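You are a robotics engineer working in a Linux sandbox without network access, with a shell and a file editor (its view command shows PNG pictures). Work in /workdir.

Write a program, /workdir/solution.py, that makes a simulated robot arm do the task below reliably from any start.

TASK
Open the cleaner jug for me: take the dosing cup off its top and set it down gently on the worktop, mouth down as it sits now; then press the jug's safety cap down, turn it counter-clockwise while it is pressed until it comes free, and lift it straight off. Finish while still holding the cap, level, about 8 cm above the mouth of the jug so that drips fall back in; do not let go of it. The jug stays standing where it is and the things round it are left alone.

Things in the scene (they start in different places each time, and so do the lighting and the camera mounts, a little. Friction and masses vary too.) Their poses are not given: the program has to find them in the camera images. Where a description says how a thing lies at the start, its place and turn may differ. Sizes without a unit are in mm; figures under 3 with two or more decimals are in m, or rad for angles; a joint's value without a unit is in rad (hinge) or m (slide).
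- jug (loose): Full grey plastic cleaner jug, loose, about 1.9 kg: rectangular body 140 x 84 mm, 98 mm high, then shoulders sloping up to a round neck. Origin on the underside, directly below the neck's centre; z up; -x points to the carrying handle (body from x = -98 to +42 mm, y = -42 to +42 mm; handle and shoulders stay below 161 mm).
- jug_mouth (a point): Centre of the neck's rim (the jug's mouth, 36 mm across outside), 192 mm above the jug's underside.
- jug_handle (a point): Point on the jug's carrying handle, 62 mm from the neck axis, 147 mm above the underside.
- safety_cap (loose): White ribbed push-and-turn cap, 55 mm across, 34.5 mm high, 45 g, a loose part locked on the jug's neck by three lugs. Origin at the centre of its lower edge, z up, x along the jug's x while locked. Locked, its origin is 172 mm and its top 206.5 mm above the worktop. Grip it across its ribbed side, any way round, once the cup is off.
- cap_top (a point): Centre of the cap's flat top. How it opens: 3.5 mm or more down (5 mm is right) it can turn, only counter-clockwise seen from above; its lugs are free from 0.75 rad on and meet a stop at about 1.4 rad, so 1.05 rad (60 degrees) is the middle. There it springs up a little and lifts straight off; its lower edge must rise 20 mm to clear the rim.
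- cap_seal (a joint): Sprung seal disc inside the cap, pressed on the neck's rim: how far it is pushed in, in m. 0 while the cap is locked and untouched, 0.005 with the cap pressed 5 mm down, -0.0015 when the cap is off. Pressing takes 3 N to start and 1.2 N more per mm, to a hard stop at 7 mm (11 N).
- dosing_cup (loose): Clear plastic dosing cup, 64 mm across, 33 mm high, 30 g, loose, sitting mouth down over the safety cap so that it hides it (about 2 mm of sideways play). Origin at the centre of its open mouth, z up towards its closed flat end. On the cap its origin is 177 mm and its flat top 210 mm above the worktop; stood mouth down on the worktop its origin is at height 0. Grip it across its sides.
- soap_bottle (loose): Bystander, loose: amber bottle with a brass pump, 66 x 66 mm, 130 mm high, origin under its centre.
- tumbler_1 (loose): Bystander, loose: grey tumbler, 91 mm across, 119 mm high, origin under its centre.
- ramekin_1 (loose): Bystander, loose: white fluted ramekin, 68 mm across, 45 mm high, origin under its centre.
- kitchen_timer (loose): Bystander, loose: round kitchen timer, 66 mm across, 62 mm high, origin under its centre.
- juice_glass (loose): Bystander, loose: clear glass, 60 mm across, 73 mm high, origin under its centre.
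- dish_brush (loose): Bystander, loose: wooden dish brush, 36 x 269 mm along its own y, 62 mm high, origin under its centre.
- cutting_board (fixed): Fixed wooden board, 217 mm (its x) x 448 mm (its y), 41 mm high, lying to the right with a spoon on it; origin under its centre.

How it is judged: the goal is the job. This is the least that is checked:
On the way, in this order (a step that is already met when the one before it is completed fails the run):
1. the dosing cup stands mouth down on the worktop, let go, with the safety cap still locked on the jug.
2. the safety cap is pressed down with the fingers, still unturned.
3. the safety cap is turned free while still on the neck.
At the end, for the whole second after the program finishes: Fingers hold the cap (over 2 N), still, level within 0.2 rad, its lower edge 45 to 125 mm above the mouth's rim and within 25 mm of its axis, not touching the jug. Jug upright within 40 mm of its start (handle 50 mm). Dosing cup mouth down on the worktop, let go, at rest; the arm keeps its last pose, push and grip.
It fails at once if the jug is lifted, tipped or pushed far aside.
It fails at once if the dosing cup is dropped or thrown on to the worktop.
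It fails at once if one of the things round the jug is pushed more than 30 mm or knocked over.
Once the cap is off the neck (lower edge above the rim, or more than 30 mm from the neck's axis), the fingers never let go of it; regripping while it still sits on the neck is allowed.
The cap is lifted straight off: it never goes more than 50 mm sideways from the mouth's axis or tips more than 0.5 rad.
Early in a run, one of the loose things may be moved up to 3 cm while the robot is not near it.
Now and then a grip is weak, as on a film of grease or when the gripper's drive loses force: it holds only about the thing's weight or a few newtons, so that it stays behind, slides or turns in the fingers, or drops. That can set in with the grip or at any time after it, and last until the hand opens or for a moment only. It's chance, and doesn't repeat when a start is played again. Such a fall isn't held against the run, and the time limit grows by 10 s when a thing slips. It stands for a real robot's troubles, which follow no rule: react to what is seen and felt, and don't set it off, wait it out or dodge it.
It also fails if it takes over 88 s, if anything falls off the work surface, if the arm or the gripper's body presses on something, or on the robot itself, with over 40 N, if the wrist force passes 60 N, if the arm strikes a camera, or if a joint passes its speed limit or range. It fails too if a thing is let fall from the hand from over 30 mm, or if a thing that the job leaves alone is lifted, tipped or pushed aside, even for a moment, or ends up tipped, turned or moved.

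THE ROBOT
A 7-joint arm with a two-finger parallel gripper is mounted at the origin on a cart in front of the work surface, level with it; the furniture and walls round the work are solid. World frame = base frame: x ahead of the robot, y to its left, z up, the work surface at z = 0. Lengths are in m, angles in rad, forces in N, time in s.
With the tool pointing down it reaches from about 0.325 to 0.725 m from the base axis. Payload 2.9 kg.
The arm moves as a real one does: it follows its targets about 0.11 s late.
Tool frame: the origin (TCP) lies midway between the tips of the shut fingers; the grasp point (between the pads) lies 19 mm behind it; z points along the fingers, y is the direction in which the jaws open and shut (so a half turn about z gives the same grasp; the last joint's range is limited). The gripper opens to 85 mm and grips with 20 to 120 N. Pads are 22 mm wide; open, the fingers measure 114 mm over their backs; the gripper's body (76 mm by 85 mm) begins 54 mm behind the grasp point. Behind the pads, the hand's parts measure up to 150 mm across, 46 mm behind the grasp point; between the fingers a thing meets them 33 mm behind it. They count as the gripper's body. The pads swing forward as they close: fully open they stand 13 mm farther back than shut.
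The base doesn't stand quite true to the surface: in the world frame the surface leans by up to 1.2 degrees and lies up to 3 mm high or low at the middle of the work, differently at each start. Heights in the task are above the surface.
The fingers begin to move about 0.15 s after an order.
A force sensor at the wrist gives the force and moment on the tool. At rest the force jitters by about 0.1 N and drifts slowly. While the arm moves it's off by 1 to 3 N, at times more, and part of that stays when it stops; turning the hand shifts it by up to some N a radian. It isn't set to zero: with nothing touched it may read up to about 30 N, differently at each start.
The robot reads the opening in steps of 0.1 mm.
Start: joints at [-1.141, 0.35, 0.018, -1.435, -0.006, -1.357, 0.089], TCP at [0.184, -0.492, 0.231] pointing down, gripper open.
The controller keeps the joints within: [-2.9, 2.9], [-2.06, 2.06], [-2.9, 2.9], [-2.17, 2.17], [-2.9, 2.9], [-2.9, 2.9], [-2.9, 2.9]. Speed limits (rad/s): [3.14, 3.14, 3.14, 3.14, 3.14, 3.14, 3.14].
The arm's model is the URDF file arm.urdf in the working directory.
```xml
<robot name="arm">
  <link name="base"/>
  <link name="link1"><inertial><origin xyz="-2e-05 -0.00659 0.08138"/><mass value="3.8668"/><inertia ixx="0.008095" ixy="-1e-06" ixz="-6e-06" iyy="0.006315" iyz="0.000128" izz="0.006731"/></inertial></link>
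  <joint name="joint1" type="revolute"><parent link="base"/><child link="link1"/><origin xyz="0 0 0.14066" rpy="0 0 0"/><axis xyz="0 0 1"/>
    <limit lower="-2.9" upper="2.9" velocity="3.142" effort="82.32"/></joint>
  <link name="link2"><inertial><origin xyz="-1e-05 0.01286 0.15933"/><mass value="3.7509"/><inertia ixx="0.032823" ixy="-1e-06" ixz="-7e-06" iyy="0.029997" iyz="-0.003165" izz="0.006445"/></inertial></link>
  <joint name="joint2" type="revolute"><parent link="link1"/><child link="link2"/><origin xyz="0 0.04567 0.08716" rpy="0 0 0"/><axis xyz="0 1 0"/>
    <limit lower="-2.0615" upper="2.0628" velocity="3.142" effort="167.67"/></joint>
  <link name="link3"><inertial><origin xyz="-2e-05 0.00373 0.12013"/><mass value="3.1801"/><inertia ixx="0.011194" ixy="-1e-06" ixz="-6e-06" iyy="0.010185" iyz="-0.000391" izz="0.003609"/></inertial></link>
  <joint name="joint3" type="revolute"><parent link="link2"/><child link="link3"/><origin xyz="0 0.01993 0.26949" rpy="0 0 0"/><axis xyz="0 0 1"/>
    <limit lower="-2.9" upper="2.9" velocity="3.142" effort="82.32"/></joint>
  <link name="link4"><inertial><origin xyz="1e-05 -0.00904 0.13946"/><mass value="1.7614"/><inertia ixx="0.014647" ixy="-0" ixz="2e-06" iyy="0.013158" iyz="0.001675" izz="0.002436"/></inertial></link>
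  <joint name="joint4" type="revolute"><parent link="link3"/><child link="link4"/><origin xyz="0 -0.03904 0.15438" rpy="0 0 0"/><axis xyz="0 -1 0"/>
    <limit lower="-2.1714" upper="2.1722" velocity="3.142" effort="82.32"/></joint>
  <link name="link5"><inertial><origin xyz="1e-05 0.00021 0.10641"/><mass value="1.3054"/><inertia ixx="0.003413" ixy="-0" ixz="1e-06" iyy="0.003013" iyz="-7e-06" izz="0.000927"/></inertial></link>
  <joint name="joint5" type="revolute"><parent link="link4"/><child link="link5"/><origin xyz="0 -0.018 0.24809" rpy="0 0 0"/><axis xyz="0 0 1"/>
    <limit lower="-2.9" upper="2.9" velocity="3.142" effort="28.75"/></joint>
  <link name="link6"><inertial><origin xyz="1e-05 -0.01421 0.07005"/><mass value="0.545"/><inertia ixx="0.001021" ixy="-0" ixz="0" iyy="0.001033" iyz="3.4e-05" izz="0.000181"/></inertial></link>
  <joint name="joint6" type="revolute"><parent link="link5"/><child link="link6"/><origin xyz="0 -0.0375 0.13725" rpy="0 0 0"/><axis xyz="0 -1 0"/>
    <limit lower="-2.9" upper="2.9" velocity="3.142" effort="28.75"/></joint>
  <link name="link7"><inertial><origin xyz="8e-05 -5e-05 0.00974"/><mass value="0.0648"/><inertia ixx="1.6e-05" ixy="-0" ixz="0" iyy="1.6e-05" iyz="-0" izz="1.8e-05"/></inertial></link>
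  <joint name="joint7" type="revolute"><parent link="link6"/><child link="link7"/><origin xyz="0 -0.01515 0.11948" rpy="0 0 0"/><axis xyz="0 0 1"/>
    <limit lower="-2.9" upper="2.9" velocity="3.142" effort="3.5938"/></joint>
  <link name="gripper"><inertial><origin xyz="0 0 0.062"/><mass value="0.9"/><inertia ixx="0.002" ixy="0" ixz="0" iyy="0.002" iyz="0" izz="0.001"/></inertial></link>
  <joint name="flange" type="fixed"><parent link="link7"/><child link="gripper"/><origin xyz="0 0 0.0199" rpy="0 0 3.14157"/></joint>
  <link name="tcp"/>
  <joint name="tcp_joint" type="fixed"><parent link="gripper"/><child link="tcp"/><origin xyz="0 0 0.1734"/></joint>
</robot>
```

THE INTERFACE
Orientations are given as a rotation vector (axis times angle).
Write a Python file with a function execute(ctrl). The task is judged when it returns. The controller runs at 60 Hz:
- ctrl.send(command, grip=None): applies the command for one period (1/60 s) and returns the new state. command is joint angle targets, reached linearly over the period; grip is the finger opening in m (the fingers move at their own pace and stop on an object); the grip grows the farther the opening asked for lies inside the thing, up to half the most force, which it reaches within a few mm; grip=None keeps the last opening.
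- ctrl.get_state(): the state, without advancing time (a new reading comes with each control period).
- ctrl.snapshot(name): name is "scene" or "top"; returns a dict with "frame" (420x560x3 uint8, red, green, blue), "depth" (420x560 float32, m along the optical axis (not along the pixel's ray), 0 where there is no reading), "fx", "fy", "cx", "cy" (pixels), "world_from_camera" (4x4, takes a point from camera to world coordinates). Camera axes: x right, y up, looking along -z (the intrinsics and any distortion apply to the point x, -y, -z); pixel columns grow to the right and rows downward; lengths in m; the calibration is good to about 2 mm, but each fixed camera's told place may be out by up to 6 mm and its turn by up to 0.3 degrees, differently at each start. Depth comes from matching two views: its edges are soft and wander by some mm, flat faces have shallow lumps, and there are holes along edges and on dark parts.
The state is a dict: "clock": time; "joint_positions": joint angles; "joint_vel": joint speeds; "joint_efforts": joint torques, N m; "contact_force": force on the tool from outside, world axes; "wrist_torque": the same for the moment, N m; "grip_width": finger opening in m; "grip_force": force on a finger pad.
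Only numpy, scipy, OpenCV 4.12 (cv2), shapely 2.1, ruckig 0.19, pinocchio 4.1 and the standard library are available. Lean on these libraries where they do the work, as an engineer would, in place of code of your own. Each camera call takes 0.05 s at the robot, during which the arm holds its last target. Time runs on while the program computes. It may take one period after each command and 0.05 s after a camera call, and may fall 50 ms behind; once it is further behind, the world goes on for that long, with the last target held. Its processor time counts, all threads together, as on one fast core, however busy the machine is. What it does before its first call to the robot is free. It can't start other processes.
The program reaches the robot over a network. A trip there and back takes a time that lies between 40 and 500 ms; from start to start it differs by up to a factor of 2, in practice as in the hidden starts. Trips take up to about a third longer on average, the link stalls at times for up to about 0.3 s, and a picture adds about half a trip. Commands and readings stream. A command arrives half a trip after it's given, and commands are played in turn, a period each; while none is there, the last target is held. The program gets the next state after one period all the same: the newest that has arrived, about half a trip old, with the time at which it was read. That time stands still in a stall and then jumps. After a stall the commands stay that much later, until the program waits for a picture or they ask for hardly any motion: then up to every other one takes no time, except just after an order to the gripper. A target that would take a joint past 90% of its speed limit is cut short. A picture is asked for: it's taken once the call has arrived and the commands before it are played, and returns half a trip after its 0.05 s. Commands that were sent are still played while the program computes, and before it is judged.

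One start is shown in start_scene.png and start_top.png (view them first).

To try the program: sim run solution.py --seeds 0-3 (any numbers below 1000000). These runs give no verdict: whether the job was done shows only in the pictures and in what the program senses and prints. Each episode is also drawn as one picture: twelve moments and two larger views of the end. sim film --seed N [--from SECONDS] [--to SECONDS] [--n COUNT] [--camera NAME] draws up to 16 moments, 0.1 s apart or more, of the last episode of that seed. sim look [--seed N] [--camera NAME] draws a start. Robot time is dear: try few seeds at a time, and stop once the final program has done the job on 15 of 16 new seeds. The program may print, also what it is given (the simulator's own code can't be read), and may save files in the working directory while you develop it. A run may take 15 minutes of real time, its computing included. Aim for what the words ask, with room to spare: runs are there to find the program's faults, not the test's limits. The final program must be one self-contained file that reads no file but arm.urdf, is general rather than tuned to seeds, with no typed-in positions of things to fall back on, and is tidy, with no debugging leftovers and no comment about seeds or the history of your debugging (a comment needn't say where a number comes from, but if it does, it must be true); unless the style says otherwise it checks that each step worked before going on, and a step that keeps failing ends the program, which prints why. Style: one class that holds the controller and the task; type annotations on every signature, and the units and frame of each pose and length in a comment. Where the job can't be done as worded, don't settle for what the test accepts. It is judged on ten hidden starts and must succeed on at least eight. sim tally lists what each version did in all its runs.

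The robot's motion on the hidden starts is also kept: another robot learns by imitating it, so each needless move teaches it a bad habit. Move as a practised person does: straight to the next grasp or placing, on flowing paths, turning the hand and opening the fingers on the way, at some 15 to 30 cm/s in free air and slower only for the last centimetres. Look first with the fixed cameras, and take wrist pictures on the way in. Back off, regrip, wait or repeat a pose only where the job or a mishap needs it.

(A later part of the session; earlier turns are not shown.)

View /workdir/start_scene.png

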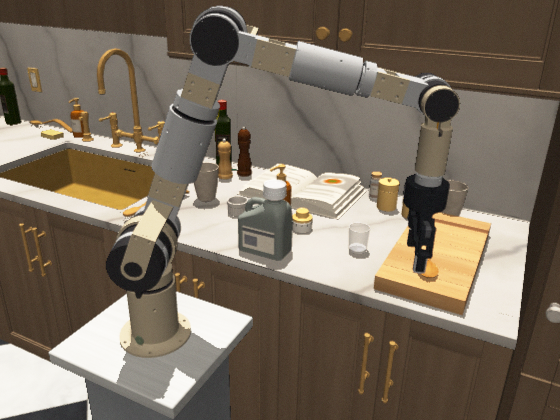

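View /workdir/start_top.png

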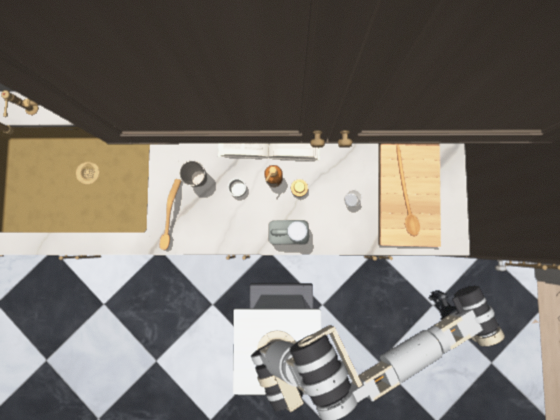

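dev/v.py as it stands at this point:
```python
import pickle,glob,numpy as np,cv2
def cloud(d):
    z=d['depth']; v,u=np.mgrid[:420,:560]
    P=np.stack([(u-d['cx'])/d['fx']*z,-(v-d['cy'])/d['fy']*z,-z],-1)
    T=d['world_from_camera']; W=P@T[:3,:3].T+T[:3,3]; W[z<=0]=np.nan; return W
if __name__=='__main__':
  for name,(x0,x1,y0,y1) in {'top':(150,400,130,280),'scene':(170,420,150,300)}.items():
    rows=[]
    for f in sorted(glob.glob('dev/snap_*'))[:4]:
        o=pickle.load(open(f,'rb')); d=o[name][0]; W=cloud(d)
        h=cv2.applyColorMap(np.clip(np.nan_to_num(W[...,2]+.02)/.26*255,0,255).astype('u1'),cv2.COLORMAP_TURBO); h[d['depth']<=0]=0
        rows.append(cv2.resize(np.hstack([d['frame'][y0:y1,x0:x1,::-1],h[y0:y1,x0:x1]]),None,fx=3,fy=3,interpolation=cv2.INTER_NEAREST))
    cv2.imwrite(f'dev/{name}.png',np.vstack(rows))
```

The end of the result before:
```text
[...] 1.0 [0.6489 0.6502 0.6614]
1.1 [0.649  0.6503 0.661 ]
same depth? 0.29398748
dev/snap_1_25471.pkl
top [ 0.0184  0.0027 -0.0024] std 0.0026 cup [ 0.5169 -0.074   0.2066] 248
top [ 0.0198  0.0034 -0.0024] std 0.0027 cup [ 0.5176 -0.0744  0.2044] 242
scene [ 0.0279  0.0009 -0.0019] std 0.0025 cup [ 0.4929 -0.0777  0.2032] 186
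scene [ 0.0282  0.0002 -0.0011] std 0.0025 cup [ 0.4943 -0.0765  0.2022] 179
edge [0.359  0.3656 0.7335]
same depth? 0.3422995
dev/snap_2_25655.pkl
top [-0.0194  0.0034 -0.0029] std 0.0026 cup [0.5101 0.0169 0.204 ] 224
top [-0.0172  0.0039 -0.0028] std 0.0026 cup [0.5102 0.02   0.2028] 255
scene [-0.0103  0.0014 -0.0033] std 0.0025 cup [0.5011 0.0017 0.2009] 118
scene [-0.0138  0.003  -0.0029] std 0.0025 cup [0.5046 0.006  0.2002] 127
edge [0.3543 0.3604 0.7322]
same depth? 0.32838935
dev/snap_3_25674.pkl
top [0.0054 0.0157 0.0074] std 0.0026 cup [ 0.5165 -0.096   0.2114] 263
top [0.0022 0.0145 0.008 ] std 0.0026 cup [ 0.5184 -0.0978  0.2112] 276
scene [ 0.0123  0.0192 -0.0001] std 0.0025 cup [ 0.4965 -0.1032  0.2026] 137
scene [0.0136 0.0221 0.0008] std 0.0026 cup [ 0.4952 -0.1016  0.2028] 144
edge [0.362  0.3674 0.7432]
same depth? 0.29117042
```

```bash
cd /workdir; cat > dev/z.py <<'E'
import sys; sys.path.insert(0,'dev')
from v import *
def proj(d,p):
    T=d['world_from_camera']; c=T[:3,:3].T@(p-T[:3,3]); return d['cx']+d['fx']*c[0]/-c[2], d['cy']-d['fy']*c[1]/-c[2]
cols=[]
for f in sorted(glob.glob('dev/snap_*')):
    o=pickle.load(open(f,'rb')); P=cloud(o['top'][0]).reshape(-1,3)
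    m=(P[:,0]>.3)&(P[:,0]<.68)&(abs(P[:,1])<.3)&(P[:,2]>.19)&(P[:,2]<.24); c=np.median(P[m],0)
    r=[]
    for n in('top','scene'):
        d=o[n][0]; u,v=map(int,proj(d,c)); v+=5*(n=='scene')
        r.append(cv2.resize(d['frame'][v-22:v+22,u-22:u+22,::-1],None,fx=9,fy=9,interpolation=cv2.INTER_NEAREST))
    cols.append(np.vstack(r))
cv2.imwrite('dev/z.png',np.hstack(cols))
import pinocchio as pin
m=pin.buildModelFromUrdf('arm.urdf');d=m.createData();pin.framesForwardKinematics(m,d,np.array([-1.141, 0.35, 0.018, -1.435, -0.006, -1.357, 0.089]));print(d.oMf[m.getFrameId('tcp')])
E
python3 dev/z.py
```

View /workdir/dev/z.png

```text
  R =
    0.351341    -0.936248  0.000126389
   -0.936247    -0.351341  0.000450202
-0.000377095 -0.000276506           -1
  p =  0.184458 -0.491467  0.230953
```

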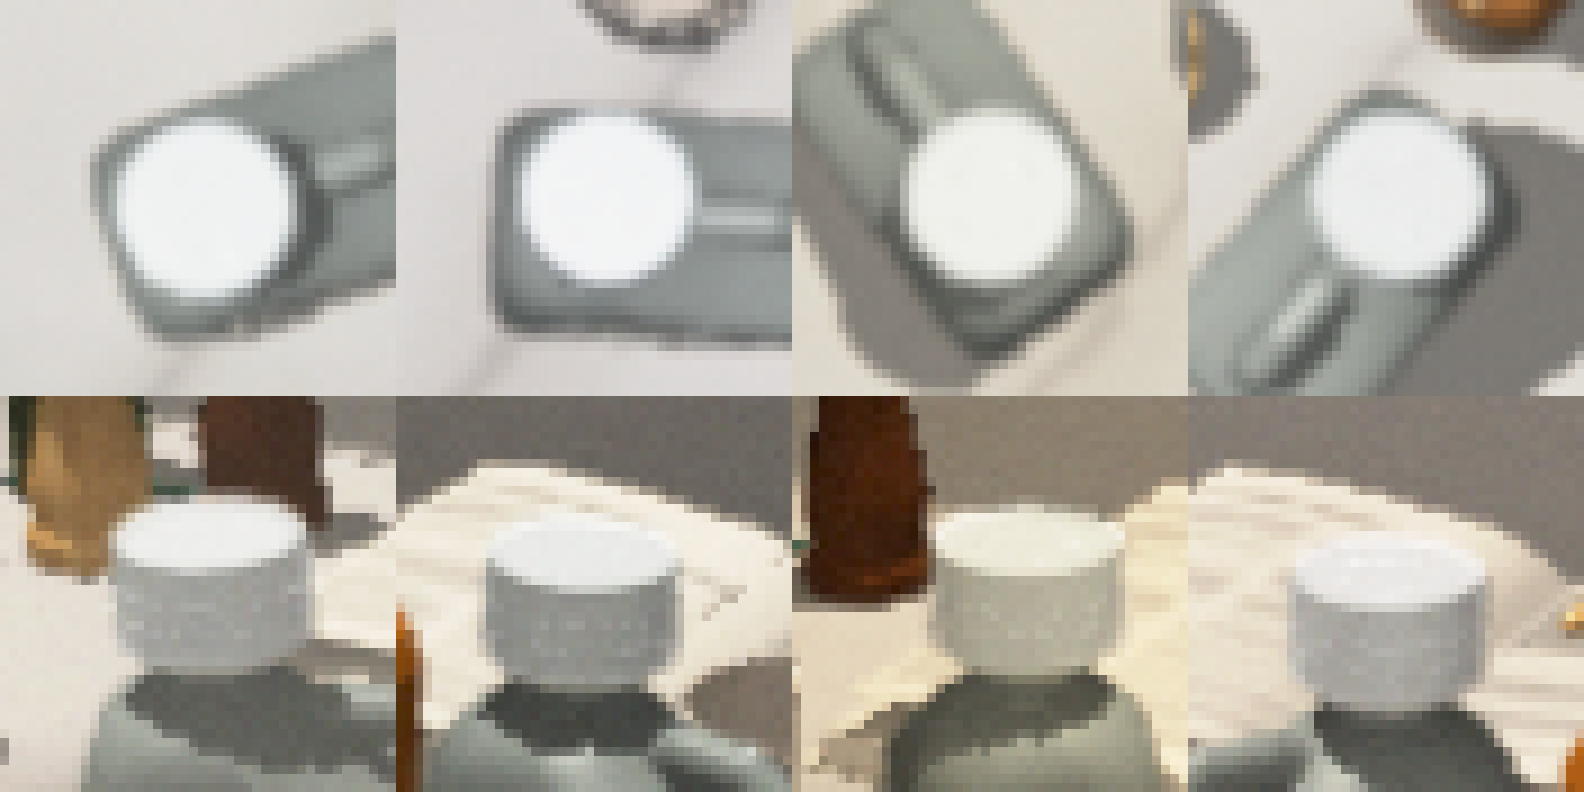

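```bash
cd /workdir; cat > dev/exp1.py <<'E'
import pickle, numpy as np, cv2, pinocchio as pin, ruckig, time
DT=1/60
def cloud(d):
    z=d['depth']; v,u=np.mgrid[:420,:560]
    P=np.stack([(u-d['cx'])/d['fx']*z,-(v-d['cy'])/d['fy']*z,-z],-1)
    T=d['world_from_camera']; return (P@T[:3,:3].T+T[:3,3])[z>0]
class R:
    def __init__(s,c):
        s.m=pin.buildModelFromUrdf('arm.urdf'); s.d=s.m.createData(); s.f=s.m.getFrameId('tcp'); s.c=c
        s.s=c.get_state(); s.q=np.array(s.s['joint_positions']); s.log=[]; s.tag=''; s.g=.085; s.pics=[]
        s.p=s.fk(s.q)
    def fk(s,q):
        pin.framesForwardKinematics(s.m,s.d,np.array(q)); M=s.d.oMf[s.f]
        return np.r_[M.translation,np.arctan2(-M.rotation[1,1],-M.rotation[0,1])]
    def step(s):
        th=s.p[3]; Rm=np.array([[np.sin(th),-np.cos(th),0],[-np.cos(th),-np.sin(th),0],[0,0,-1]])
        for _ in range(2):
            pin.framesForwardKinematics(s.m,s.d,s.q); M=s.d.oMf[s.f]
            e=np.r_[s.p[:3]-M.translation,pin.log3(Rm@M.rotation.T)]
            J=pin.computeFrameJacobian(s.m,s.d,s.q,s.f,pin.LOCAL_WORLD_ALIGNED); k=[0,1,3,4,5,6]
            s.q[k]+=np.linalg.solve(J[:,k],e)
        s.s=t=s.c.send(s.q.copy(),s.g)
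        s.log.append((s.tag,t['clock'],s.p.copy(),s.fk(t['joint_positions']),t['contact_force'],t['wrist_torque'],s.g,t['grip_width'],t['grip_force'],s.q.copy(),t['joint_positions'],t['joint_efforts']))
    def mv(s,d,T,tag):
        s.tag=tag; a=s.p.copy(); n=int(T*60)
        for i in range(1,n+1):
            x=i/n; s.p=a+np.array(d)*(10*x**3-15*x**4+6*x**5); s.step()
    def hold(s,T,tag): s.mv([0,0,0,0],T,tag)
    def F(s): return np.mean([l[4] for l in s.log[-8:]],0)
    def pic(s,tag): s.pics.append((tag,s.c.snapshot('scene'),s.c.snapshot('top'),s.c.get_state())); return s.pics[-1]
    def close(s,w,v,tag):
        s.tag=tag
        while s.g>w: s.g-=v*DT; s.step()
def execute(c):
    r=R(c)
    try:
        _,sc,top,_=r.pic('start'); P=cloud(top)
        C=np.median(P[(P[:,0]>.3)&(P[:,0]<.62)&(abs(P[:,1])<.3)&(P[:,2]>.19)&(P[:,2]<.24)],0); print(C)
        v=C-sc['world_from_camera'][:3,3]; a=np.arctan2(v[1],v[0])
        r.mv(np.r_[C[:2],.25,a+np.pi/2]-r.p,2.8,'go'); r.hold(.8,'hover'); r.pic('hover')
        r.mv([0,0,-.07,0],1,'down'); r.hold(.7,'h'); r.pic('down'); r.hold(.2,'h')
        r.close(.056,.015,'close'); r.hold(.6,'closed'); r.pic('closed')
        r.mv([0,0,.05,0],.8,'lift'); r.hold(.6,'h'); r.pic('lifted')
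        r.mv([0,.14,0,0],1,'side'); 
        dx=.43-r.p[0]
        r.mv([dx,0,-.05-.177+.005,0],1.5,'lower'); r.hold(.6,'h')
        for i in range(7): r.mv([0,0,-.001,0],.15,'touch'); r.hold(.25,'touch%d'%i)
        r.g=.085; r.hold(.8,'open'); r.mv([0,0,.24,0],1.3,'up'); r.pic('placed')
        r.mv(np.r_[C[:2],.245,a]-r.p,1.5,'back'); r.hold(.5,'h'); r.pic('hover2')
        r.mv([0,0,-.067,0],1,'down'); r.hold(.7,'h')
        r.close(.045,.015,'close2'); r.hold(.6,'closed2'); r.pic('closed2')
        u=np.array([np.cos(a),np.sin(a),0,0])
        for sg in (1,-1,-1,1): r.mv(sg*u*.002,.4,'lat'); r.hold(.5,'lat%d'%sg)
        for i in range(6): r.mv([0,0,-.001,0],.15,'press'); r.hold(.3,'press%d'%i)
        r.mv([0,0,0,1.05],1.5,'turn'); r.hold(.6,'turned'); r.pic('turned')
        for i in range(9):
            r.mv([0,0,.001,0],.15,'rise'); r.hold(.3,'rise%d'%i)
    finally:
        pickle.dump((r.log,r.pics),open('dev/exp1_%d.pkl'%(C[1]*1000),'wb'))
E
sim run dev/exp1.py --seeds 1; cat > dev/pl.py <<'E'
import pickle,sys,numpy as np
np.set_printoptions(precision=2,suppress=True,linewidth=200,sign=' ',floatmode='fixed')
L,P=pickle.load(open(sys.argv[1],'rb')); F0=L[0][4];T0=L[0][5]
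k=np.array([1000,1000,1000,1])
for i,l in enumerate(L):
    last=i+1==len(L) or L[i+1][0]!=l[0]
    if (last and l[0] not in('touch','press','rise','lat')) or (l[0] in('close','close2','turn','open') and i%6==0):
        print('%-8s %.2f'%l[:2],l[2]*k,'err',(l[3]-l[2])*k,'F',l[4]-F0,'T',(l[5]-T0)*100,'g %.1f %.1f %.1f'%(l[6]*1e3,l[7]*1e3,l[8]))
E
python3 dev/pl.py dev/exp1_-7*.pkl
```

```text
seed 1: ran (42.19 s, 0.07 s of it while the program computed)
  peaks (forces smoothed over 0.04 s; joint_speed as a share of its limit): {'wrist_N': 48.41, 'joint_speed': 0.69}
  printed:
    [0.50980892 0.01695218 0.20447535]
seed 1 drawn, picture: /workdir/pics/film_5_1.png
1 run
Traceback (most recent call last):
  File "/workdir/dev/pl.py", line 3, in <module>
    L,P=pickle.load(open(sys.argv[1],'rb')); F0=L[0][4];T0=L[0][5]
                    ~~~~^^^^^^^^^^^^^^^^^^
FileNotFoundError: [Errno 2] No such file or directory: 'dev/exp1_-7*.pkl'
```

```bash
cd /workdir; python3 dev/pl.py dev/exp1_16.pkl
```

View /workdir/pics/film_5_1.png

```text
go       3.18 [ 509.81   16.95  250.00    2.08] err [-2.15 -0.96  0.11 -0.01] F [ 0.23  2.01 -0.16] T [ -5.60   4.01 -11.98] g 85.0 85.0 0.0
hover    3.98 [ 509.81   16.95  250.00    2.08] err [ 0.03  0.12 -0.01  0.00] F [-0.03  2.17 -0.15] T [ -7.74   5.35 -12.14] g 85.0 85.0 0.0
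down     5.42 [ 509.81   16.95  180.00    2.08] err [ 0.06  0.23  5.59  0.00] F [ 0.07  1.76 -0.86] T [ -5.99   5.42 -11.93] g 85.0 85.0 0.0
h        6.77 [ 509.81   16.95  180.00    2.08] err [ 0.01  0.15  0.09  0.00] F [-0.03  1.91  0.09] T [ -6.90   5.47 -12.59] g 85.0 85.0 0.0
close    6.78 [ 509.81   16.95  180.00    2.08] err [ 0.01  0.15  0.09  0.00] F [-0.07  1.94  0.01] T [ -7.21   4.93 -12.79] g 84.8 85.0 0.0
close    6.88 [ 509.81   16.95  180.00    2.08] err [ 0.01  0.15  0.09  0.00] F [-0.03  2.05  0.03] T [ -7.17   5.10 -11.72] g 83.2 85.0 0.0
close    6.98 [ 509.81   16.95  180.00    2.08] err [-0.04  0.14 -0.16  0.00] F [-0.07  1.93 -0.14] T [ -6.69   6.02 -12.14] g 81.8 85.0 0.0
close    7.08 [ 509.81   16.95  180.00    2.08] err [-0.05  0.14 -0.24  0.00] F [ 0.02  1.94  0.14] T [ -7.01   4.95 -11.79] g 80.2 84.3 0.0
close    7.18 [ 509.81   16.95  180.00    2.08] err [-0.04  0.14 -0.25  0.00] F [-0.02  1.90 -0.04] T [ -6.94   4.81 -11.68] g 78.8 82.8 0.0
close    7.28 [ 509.81   16.95  180.00    2.08] err [-0.04  0.14 -0.26  0.00] F [ 0.13  1.92  0.01] T [ -7.20   4.68 -12.33] g 77.2 81.4 0.0
close    7.38 [ 509.81   16.95  180.00    2.08] err [-0.03  0.13 -0.25  0.00] F [ 0.11  1.86  0.13] T [ -7.53   3.53 -12.37] g 75.8 79.9 0.0
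close    7.48 [ 509.81   16.95  180.00    2.08] err [-0.03  0.13 -0.25  0.00] F [ 0.10  1.84  0.13] T [ -8.19   4.84 -12.26] g 74.2 78.3 0.0
close    7.58 [ 509.81   16.95  180.00    2.08] err [-0.03  0.14 -0.25  0.00] F [ 0.04  1.76  0.13] T [ -8.21   5.26 -11.63] g 72.8 76.9 0.0
close    7.68 [ 509.81   16.95  180.00    2.08] err [-0.03  0.13 -0.25  0.00] F [ 0.11  1.70  0.16] T [ -8.08   3.43 -11.96] g 71.2 75.4 0.0
close    7.78 [ 509.81   16.95  180.00    2.08] err [ 0.21 -0.19 -0.13 -0.00] F [ 0.38  0.81  1.17] T [-21.30  -2.24 -12.07] g 69.7 73.9 0.3
close    7.88 [ 509.81   16.95  180.00    2.08] err [ 0.41 -0.98 -0.19 -0.00] F [ 0.38  1.64  0.36] T [-11.61   0.50 -11.38] g 68.2 72.3 0.1
close    7.98 [ 509.81   16.95  180.00    2.08] err [ 0.73 -1.65 -0.21 -0.00] F [ 0.45  1.35  0.66] T [-13.91  -0.93 -12.68] g 66.7 70.9 0.2
close    8.08 [ 509.81   16.95  180.00    2.08] err [ 1.05 -2.33 -0.21 -0.00] F [ 0.42  1.39  0.66] T [-15.67  -1.91 -12.33] g 65.2 69.4 0.2
close    8.18 [ 509.81   16.95  180.00    2.08] err [ 1.16 -3.12 -0.20 -0.00] F [ 0.80  1.43  0.45] T [-16.28  -4.03 -11.86] g 63.7 67.8 0.3
close    8.28 [ 509.81   16.95  180.00    2.08] err [ 1.16 -3.98 -0.22 -0.00] F [ 0.28  1.73  0.41] T [-12.82  -1.09 -12.14] g 62.2 66.4 0.2
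close    8.38 [ 509.81   16.95  180.00    2.08] err [ 1.42 -4.53 -0.08 -0.00] F [ 1.22  0.24  2.02] T [-36.52 -15.92 -11.77] g 60.7 64.9 0.8
close    8.48 [ 509.81   16.95  180.00    2.08] err [ 1.46 -4.64 -0.05 -0.00] F [ 1.15  0.85  2.45] T [-28.81 -16.06 -12.20] g 59.2 63.7 24.0
close    8.58 [ 509.81   16.95  180.00    2.08] err [ 1.46 -4.64 -0.03 -0.00] F [ 0.87  0.62  2.94] T [-34.40 -12.34 -11.73] g 57.7 62.8 58.6
close    8.68 [ 509.81   16.95  180.00    2.08] err [ 1.46 -4.64 -0.03 -0.00] F [ 0.83  0.73  3.08] T [-32.38 -12.05 -11.82] g 56.2 62.7 64.4
close    8.70 [ 509.81   16.95  180.00    2.08] err [ 1.46 -4.64 -0.01 -0.00] F [ 0.76  0.64  3.12] T [-32.97 -10.79 -11.71] g 56.0 62.7 64.4
closed   9.30 [ 509.81   16.95  180.00    2.08] err [ 1.46 -4.64 -0.01 -0.00] F [ 0.80  0.68  3.23] T [-32.74 -10.71 -11.84] g 56.0 62.7 64.5
lift     10.54 [ 509.81   16.95  230.00    2.08] err [-1.23 -0.04 -7.68 -0.00] F [-0.07  0.78 -0.43] T [-13.85   5.68 -13.01] g 56.0 62.6 65.8
h        11.14 [ 509.81   16.95  230.00    2.08] err [-0.33 -0.10 -0.10  0.00] F [ 0.25  2.05 -0.55] T [ -7.33   5.98 -11.95] g 56.0 62.6 65.8
side     12.58 [ 509.81  156.95  230.00    2.08] err [-0.13 -6.71  3.69  0.01] F [ 0.33  3.31 -0.12] T [  0.68   6.58 -12.05] g 56.0 62.6 65.8
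lower    14.08 [ 430.00  156.95    8.00    2.08] err [ 3.88 -1.38  7.13 -0.01] F [ 0.60  1.57 -0.71] T [ -9.32   5.65 -12.82] g 56.0 62.6 77.6
h        14.68 [ 430.00  156.95    8.00    2.08] err [ 4.48 -1.28  3.74  0.00] F [-1.83  0.89 19.03] T [-27.73  40.91 -12.10] g 56.0 62.7 79.8
touch0   15.08 [ 430.00  156.95    7.00    2.08] err [ 4.63 -1.20  4.56  0.00] F [-3.38  0.46 25.94] T [-34.59  73.04 -12.88] g 56.0 62.7 80.3
touch1   15.48 [ 430.00  156.95    6.00    2.08] err [ 4.75 -1.14  5.42  0.00] F [-4.84  0.60 31.82] T [-31.65 103.03 -12.12] g 56.0 62.7 80.9
touch2   15.88 [ 430.00  156.95    5.00    2.08] err [ 4.91 -1.07  6.26  0.00] F [-6.95  0.86 39.21] T [-29.19 143.03 -12.84] g 56.0 62.7 81.7
touch3   16.28 [ 430.00  156.95    4.00    2.08] err [ 9.00  0.03  7.30  0.01] F [-1.35  1.92 34.29] T [ -4.26  23.46 -11.85] g 56.0 62.7 81.2
touch4   16.68 [ 430.00  156.95    3.00    2.08] err [ 9.42  0.18  8.17  0.00] F [-4.22  1.71 40.43] T [ -9.28  79.69 -12.57] g 56.0 62.7 81.7
touch5   17.08 [ 430.00  156.95    2.00    2.08] err [ 9.66  0.29  9.04  0.00] F [-7.16  1.46 46.46] T [-12.88 137.10 -12.25] g 56.0 62.7 82.4
touch6   17.48 [ 430.00  156.95    1.00    2.08] err [ 15.23   1.56  10.09   0.00] F [  0.37   1.37  37.79] T [-10.09 -21.59 -12.46] g 56.0 62.7 81.6
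open     17.57 [ 430.00  156.95    1.00    2.08] err [ 15.71   1.66  10.10   0.01] F [  0.97   2.11  37.92] T [  3.39 -35.27 -12.30] g 85.0 62.7 81.6
open     17.67 [ 430.00  156.95    1.00    2.08] err [ 15.84   1.69  10.11   0.01] F [  1.27   2.06  37.67] T [  3.30 -42.64 -11.54] g 85.0 62.7 81.6
open     17.77 [ 430.00  156.95    1.00    2.08] err [ 15.45   1.65   9.62   0.01] F [ 5.79  1.37  7.01] T [-13.37 -45.22 -12.46] g 85.0 64.0 1.0
open     17.87 [ 430.00  156.95    1.00    2.08] err [ 1.32 -0.20  1.03 -0.00] F [ 0.06  1.82  1.35] T [ -8.33  11.60 -12.54] g 85.0 77.5 0.0
open     17.97 [ 430.00  156.95    1.00    2.08] err [ 0.64  0.91  0.54  0.00] F [ 0.20  2.25  0.08] T [ -6.34   7.19 -12.20] g 85.0 84.9 0.0
open     18.07 [ 430.00  156.95    1.00    2.08] err [ 0.46  0.68  0.34  0.00] F [-0.59  1.81  0.25] T [ -8.76  11.48 -12.06] g 85.0 84.9 0.0
open     18.17 [ 430.00  156.95    1.00    2.08] err [ 0.40  0.90  0.28  0.00] F [ 0.10  1.90 -0.05] T [ -7.05   4.68 -13.23] g 85.0 84.9 0.0
open     18.27 [ 430.00  156.95    1.00    2.08] err [ 0.40  0.82  0.27  0.00] F [ 0.31  1.79  0.04] T [ -7.39   4.42 -12.34] g 85.0 84.9 0.0
open     18.28 [ 430.00  156.95    1.00    2.08] err [ 0.34  0.82  0.24  0.00] F [ 0.61  1.95  0.17] T [ -7.89   2.12 -12.27] g 85.0 84.9 0.0
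up       19.58 [ 430.00  156.95  241.00    2.08] err [ -1.66  -0.70 -13.15   0.00] F [ 0.09  1.48  0.32] T [ -7.88   4.95 -11.98] g 85.0 84.9 0.0
back     21.52 [ 509.81   16.95  245.00    0.51] err [-2.56 -1.97  3.34  0.03] F [-0.23 -0.27 -0.19] T [-3.76 -0.65 -2.68] g 85.0 84.9 0.0
h        22.02 [ 509.81   16.95  245.00    0.51] err [-0.15  0.23  0.26 -0.00] F [-0.05  0.16 -0.09] T [-0.41  0.67 -1.96] g 85.0 84.9 0.0
down     23.47 [ 509.81   16.95  178.00    0.51] err [-0.05  0.51  5.19  0.00] F [ 0.34 -0.10 -0.26] T [ 0.10 -0.23 -1.07] g 85.0 84.9 0.0
h        24.17 [ 509.81   16.95  178.00    0.51] err [ 0.04  0.51  0.09  0.00] F [ 0.20  0.25 -0.01] T [-0.78  0.30 -2.11] g 85.0 84.9 0.0
close2   24.25 [ 509.81   16.95  178.00    0.51] err [ 0.04  0.52  0.08  0.00] F [ 0.25  0.20  0.08] T [-0.83 -0.13 -1.60] g 83.8 84.9 0.0
close2   24.35 [ 509.81   16.95  178.00    0.51] err [ 0.03  0.51  0.08  0.00] F [ 0.21  0.14  0.20] T [-0.52  0.44 -1.48] g 82.2 84.9 0.0
close2   24.45 [ 509.81   16.95  178.00    0.51] err [ 0.04  0.43  0.08  0.00] F [ 0.24  0.17  0.10] T [-0.80 -0.36 -1.62] g 80.8 84.8 0.0
close2   24.55 [ 509.81   16.95  178.00    0.51] err [ 0.04  0.25  0.08  0.00] F [ 0.31  0.19 -0.12] T [-0.50  0.08 -2.05] g 79.2 83.4 0.0
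close2   24.65 [ 509.81   16.95  178.00    0.51] err [ 0.04  0.16  0.08  0.00] F [ 0.24  0.31 -0.09] T [-0.29  0.09 -2.78] g 77.8 81.9 0.0
close2   24.75 [ 509.81   16.95  178.00    0.51] err [ 0.05  0.12  0.08  0.00] F [ 0.32  0.26 -0.11] T [-0.84  0.52 -1.83] g 76.2 80.3 0.0
close2   24.85 [ 509.81   16.95  178.00    0.51] err [ 0.05  0.11  0.08  0.00] F [ 0.39  0.12  0.02] T [-0.50  0.24 -1.86] g 74.8 78.9 0.0
close2   24.95 [ 509.81   16.95  178.00    0.51] err [-0.01  0.10 -0.18  0.00] F [ 0.21  0.26 -0.21] T [-0.78  0.90 -1.63] g 73.2 77.4 0.0
close2   25.05 [ 509.81   16.95  178.00    0.51] err [-0.01  0.10 -0.25  0.00] F [ 0.21  0.22 -0.10] T [ 0.14  0.95 -2.28] g 71.8 75.9 0.0
close2   25.15 [ 509.81   16.95  178.00    0.51] err [-0.01  0.10 -0.26  0.00] F [ 0.29  0.20 -0.03] T [-0.24  0.01 -1.09] g 70.2 74.3 0.0
close2   25.25 [ 509.81   16.95  178.00    0.51] err [-0.01  0.10 -0.27  0.00] F [ 0.35  0.23 -0.04] T [-0.78 -0.26 -1.89] g 68.7 72.9 0.0
close2   25.35 [ 509.81   16.95  178.00    0.51] err [-0.01  0.10 -0.27  0.00] F [ 0.27  0.13 -0.07] T [-0.86 -0.90 -1.07] g 67.2 71.4 0.0
close2   25.45 [ 509.81   16.95  178.00    0.51] err [-0.01  0.10 -0.27  0.00] F [ 0.32  0.17 -0.04] T [-0.49 -0.09 -1.38] g 65.7 69.8 0.0
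close2   25.55 [ 509.81   16.95  178.00    0.51] err [-0.01  0.10 -0.27  0.00] F [ 0.30  0.20 -0.17] T [-0.23  0.56 -0.59] g 64.2 68.4 0.0
close2   25.65 [ 509.81   16.95  178.00    0.51] err [-0.01  0.10 -0.27  0.00] F [ 0.33  0.26 -0.06] T [-0.82  0.75 -1.28] g 62.7 66.9 0.0
close2   25.75 [ 509.81   16.95  178.00    0.51] err [-0.01  0.10 -0.27  0.00] F [ 0.31  0.29 -0.07] T [-0.78  0.29 -1.83] g 61.2 65.4 0.0
close2   25.85 [ 509.81   16.95  178.00    0.51] err [-0.01  0.10 -0.27  0.00] F [ 0.42  0.32 -0.06] T [-0.34 -0.05 -1.32] g 59.7 63.8 0.0
close2   25.95 [ 509.81   16.95  178.00    0.51] err [-0.01  0.10 -0.27  0.00] F [ 0.33  0.34  0.07] T [-0.56  0.27 -1.26] g 58.2 62.4 0.0
close2   26.05 [ 509.81   16.95  178.00    0.51] err [-0.01  0.10 -0.27  0.00] F [ 0.40  0.25 -0.00] T [-0.47 -0.00 -1.21] g 56.7 60.9 0.0
close2   26.15 [ 509.81   16.95  178.00    0.51] err [-0.01  0.10 -0.27  0.00] F [ 0.32  0.27 -0.10] T [-0.19 -0.25 -1.54] g 55.2 59.3 0.0
close2   26.25 [ 509.81   16.95  178.00    0.51] err [ 0.42  0.25 -0.24  0.00] F [ 0.75  0.30  0.20] T [ 2.39 -6.92 -1.38] g 53.7 57.9 0.2
close2   26.35 [ 509.81   16.95  178.00    0.51] err [ 1.08  0.63 -0.22  0.00] F [ 1.24  0.14  0.31] T [  1.25 -14.53  -2.10] g 52.2 56.4 0.3
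close2   26.45 [ 509.81   16.95  178.00    0.51] err [ 1.56  0.91 -0.03  0.00] F [ 1.87 -0.21  2.84] T [ -7.37 -31.15  -2.61] g 50.7 54.9 4.7
close2   26.55 [ 509.81   16.95  178.00    0.51] err [ 1.59  0.91  0.00  0.00] F [ 2.05  0.05  3.15] T [ -0.66 -35.56  -1.46] g 49.2 54.0 33.2
close2   26.65 [ 509.81   16.95  178.00    0.51] err [ 1.59  0.92  0.01  0.00] F [ 2.10 -0.00  3.49] T [ -3.73 -34.22  -1.45] g 47.7 53.2 62.0
close2   26.75 [ 509.81   16.95  178.00    0.51] err [ 1.59  0.91  0.00  0.00] F [ 2.06  0.09  3.47] T [ -1.80 -34.00  -1.66] g 46.2 53.2 62.0
close2   26.83 [ 509.81   16.95  178.00    0.51] err [ 1.59  0.92  0.00  0.00] F [ 2.06  0.10  3.50] T [ -2.61 -34.34  -2.44] g 45.0 53.2 62.0
closed2  27.43 [ 509.81   16.95  178.00    0.51] err [ 1.59  0.92  0.01  0.00] F [ 2.09  0.03  3.48] T [ -2.24 -35.04  -0.99] g 45.0 53.2 62.0
lat1     28.77 [ 511.55   17.93  178.00    0.51] err [-0.24 -0.11 -0.39  0.00] F [ 2.06  0.08  3.19] T [  2.18 -37.34  -0.93] g 45.0 53.2 62.0
lat-1    29.68 [ 509.81   16.95  178.00    0.51] err [ 0.81  0.53 -0.27  0.00] F [ 5.64  1.18  2.70] T [ 17.10 -99.17   3.95] g 45.0 53.2 62.2
lat-1    30.57 [ 508.06   15.98  178.00    0.51] err [ 0.22  0.28 -0.04 -0.00] F [ 5.66  2.16  2.11] T [  34.87 -101.07    2.13] g 45.0 53.2 62.3
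lat1     31.48 [ 509.81   16.95  178.00    0.51] err [-1.52 -0.70 -0.04 -0.00] F [ 5.63  2.21  2.16] T [  34.94 -101.33    2.24] g 45.0 53.2 62.3
press0   31.93 [ 509.81   16.95  177.00    0.51] err [-1.46 -0.69  0.95 -0.00] F [ 5.04  2.10  2.09] T [ 35.31 -90.40   0.77] g 45.0 53.2 62.3
press1   32.38 [ 509.81   16.95  176.00    0.51] err [-1.39 -0.75  0.61 -0.00] F [ 1.25  1.96  5.78] T [ 28.06 -28.19  -0.61] g 45.0 53.2 62.6
press2   32.83 [ 509.81   16.95  175.00    0.51] err [-1.33 -0.78  1.07 -0.00] F [-0.44  1.49  6.38] T [22.57  0.09 -0.83] g 45.0 53.2 62.6
press3   33.27 [ 509.81   16.95  174.00    0.51] err [-1.35 -0.79  1.70 -0.00] F [-0.53  1.51  6.65] T [23.34  0.74 -0.29] g 45.0 53.2 62.7
press4   33.73 [ 509.81   16.95  173.00    0.51] err [-1.34 -0.79  2.28 -0.00] F [-2.05  1.47  7.26] T [21.40 27.30 -0.66] g 45.0 53.2 62.7
press5   34.17 [ 509.81   16.95  172.00    0.51] err [-1.19 -0.84  2.64 -0.00] F [-2.79  1.00  7.64] T [15.04 40.59 -2.41] g 45.0 53.2 62.8
turn     34.19 [ 509.81   16.95  172.00    0.51] err [-1.19 -0.83  2.63 -0.00] F [-2.74  1.04  7.64] T [14.16 40.51 -1.51] g 45.0 53.2 62.8
turn     34.29 [ 509.81   16.95  172.00    0.51] err [-1.19 -0.84  2.63 -0.01] F [-2.78  1.01  7.76] T [14.93 40.64 -2.34] g 45.0 53.2 62.8
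turn     34.39 [ 509.81   16.95  172.00    0.53] err [-1.19 -0.83  2.63 -0.03] F [-2.81  1.01  7.69] T [14.43 41.49 -2.10] g 45.0 53.2 62.8
turn     34.49 [ 509.81   16.95  172.00    0.58] err [-1.19 -0.84  2.62 -0.07] F [-2.86  1.01  7.68] T [15.15 41.09 -2.30] g 45.0 53.2 62.8
turn     34.59 [ 509.81   16.95  172.00    0.65] err [-1.07 -0.94  2.65 -0.13] F [-2.19  0.35  7.68] T [ 5.90 30.29 -4.69] g 45.0 53.2 62.7
turn     34.69 [ 509.81   16.95  172.00    0.75] err [-0.82 -1.14  2.67 -0.19] F [-1.55 -0.56  7.64] T [-8.80 19.18 -5.66] g 45.0 53.2 62.7
turn     34.79 [ 509.81   16.95  172.00    0.86] err [-0.63 -1.44  2.69 -0.24] F [-1.24 -0.48  7.49] T [-7.47 11.14 -6.27] g 45.0 53.2 62.7
turn     34.89 [ 509.81   16.95  172.00    0.99] err [-0.52 -1.85  2.69 -0.27] F [-0.32 -0.87  6.77] T [-1.99 10.07 -8.68] g 45.0 53.2 62.7
turn     34.99 [ 509.81   16.95  172.00    1.12] err [-0.74 -2.29  2.62 -0.29] F [-2.96 -0.96  8.00] T [ -7.05  52.33 -12.54] g 45.0 53.2 62.8
turn     35.09 [ 509.81   16.95  172.00    1.25] err [-1.01 -2.93  2.47 -0.30] F [-3.65 -0.47  8.06] T [ -6.34  79.32 -19.53] g 45.0 53.2 62.8
turn     35.19 [ 509.81   16.95  172.00    1.36] err [-1.13 -3.82  2.35 -0.28] F [-4.52 -0.22  7.40] T [ -2.04  87.40 -18.14] g 45.0 53.2 62.8
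turn     35.29 [ 509.81   16.95  172.00    1.44] err [-1.15 -4.65  2.32 -0.25] F [-4.36  0.41  7.46] T [  0.66  90.55 -18.62] g 45.0 53.2 62.8
turn     35.39 [ 509.81   16.95  172.00    1.51] err [-1.10 -5.33  2.34 -0.20] F [-3.48  1.23  7.62] T [ -1.16  82.59 -21.83] g 45.0 53.2 62.8
turn     35.49 [ 509.81   16.95  172.00    1.54] err [-1.18 -5.88  2.36 -0.14] F [-4.08 -0.18  8.55] T [-11.05  87.45 -21.02] g 45.0 53.2 62.8
turn     35.59 [ 509.81   16.95  172.00    1.56] err [-1.25 -6.32  2.39 -0.09] F [-4.72  0.32  7.93] T [-12.03  92.10 -20.23] g 45.0 53.2 62.8
turn     35.67 [ 509.81   16.95  172.00    1.56] err [-1.25 -6.58  2.42 -0.06] F [-4.03  0.23  7.98] T [-12.51  87.78 -19.99] g 45.0 53.2 62.8
turned   36.27 [ 509.81   16.95  172.00    1.56] err [-1.25 -6.77  2.44 -0.03] F [-4.20  0.32  7.95] T [-12.66  84.59 -19.36] g 45.0 53.2 62.8
rise0    37.17 [ 509.81   16.95  173.00    1.56] err [-1.25 -6.77  1.44 -0.03] F [-4.16  0.36  8.06] T [-13.11  84.69 -19.67] g 45.0 53.2 62.8
rise1    37.62 [ 509.81   16.95  174.00    1.56] err [-1.30 -6.76  0.48 -0.03] F [-1.43  0.41  7.12] T [-11.69  36.15 -20.21] g 45.0 53.2 62.7
rise2    38.07 [ 509.81   16.95  175.00    1.56] err [-1.35 -6.77 -0.46 -0.03] F [ 0.76  0.29  6.73] T [-13.31  -3.50 -19.08] g 45.0 53.2 62.7
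rise3    38.52 [ 509.81   16.95  176.00    1.56] err [-1.35 -6.77 -1.46 -0.03] F [ 0.83  0.27  6.77] T [-13.76  -2.80 -18.79] g 45.0 53.2 62.7
rise4    38.97 [ 509.81   16.95  177.00    1.56] err [-1.35 -6.77 -2.02 -0.03] F [ 0.64  0.12  6.25] T [-15.02  -1.51 -18.22] g 45.0 53.2 62.6
rise5    39.42 [ 509.81   16.95  178.00    1.56] err [-1.37 -6.76 -2.49 -0.03] F [ 0.72  0.15  5.77] T [-16.70  -3.06 -16.82] g 45.0 53.2 62.6
rise6    39.87 [ 509.81   16.95  179.00    1.56] err [-1.38 -6.75 -2.97 -0.03] F [ 0.90  0.08  5.21] T [-18.19  -7.97 -15.96] g 45.0 53.2 62.5
rise7    40.32 [ 509.81   16.95  180.00    1.56] err [-1.38 -6.75 -2.67 -0.02] F [ 0.52 -0.62  3.76] T [-34.13   1.20 -16.69] g 45.0 53.2 62.5
rise8    40.77 [ 509.81   16.95  181.00    1.56] err [-1.98 -4.74 -0.98 -0.00] F [-2.21 -2.69  0.40] T [-76.68  54.41 -17.07] g 45.0 53.1 62.6
```

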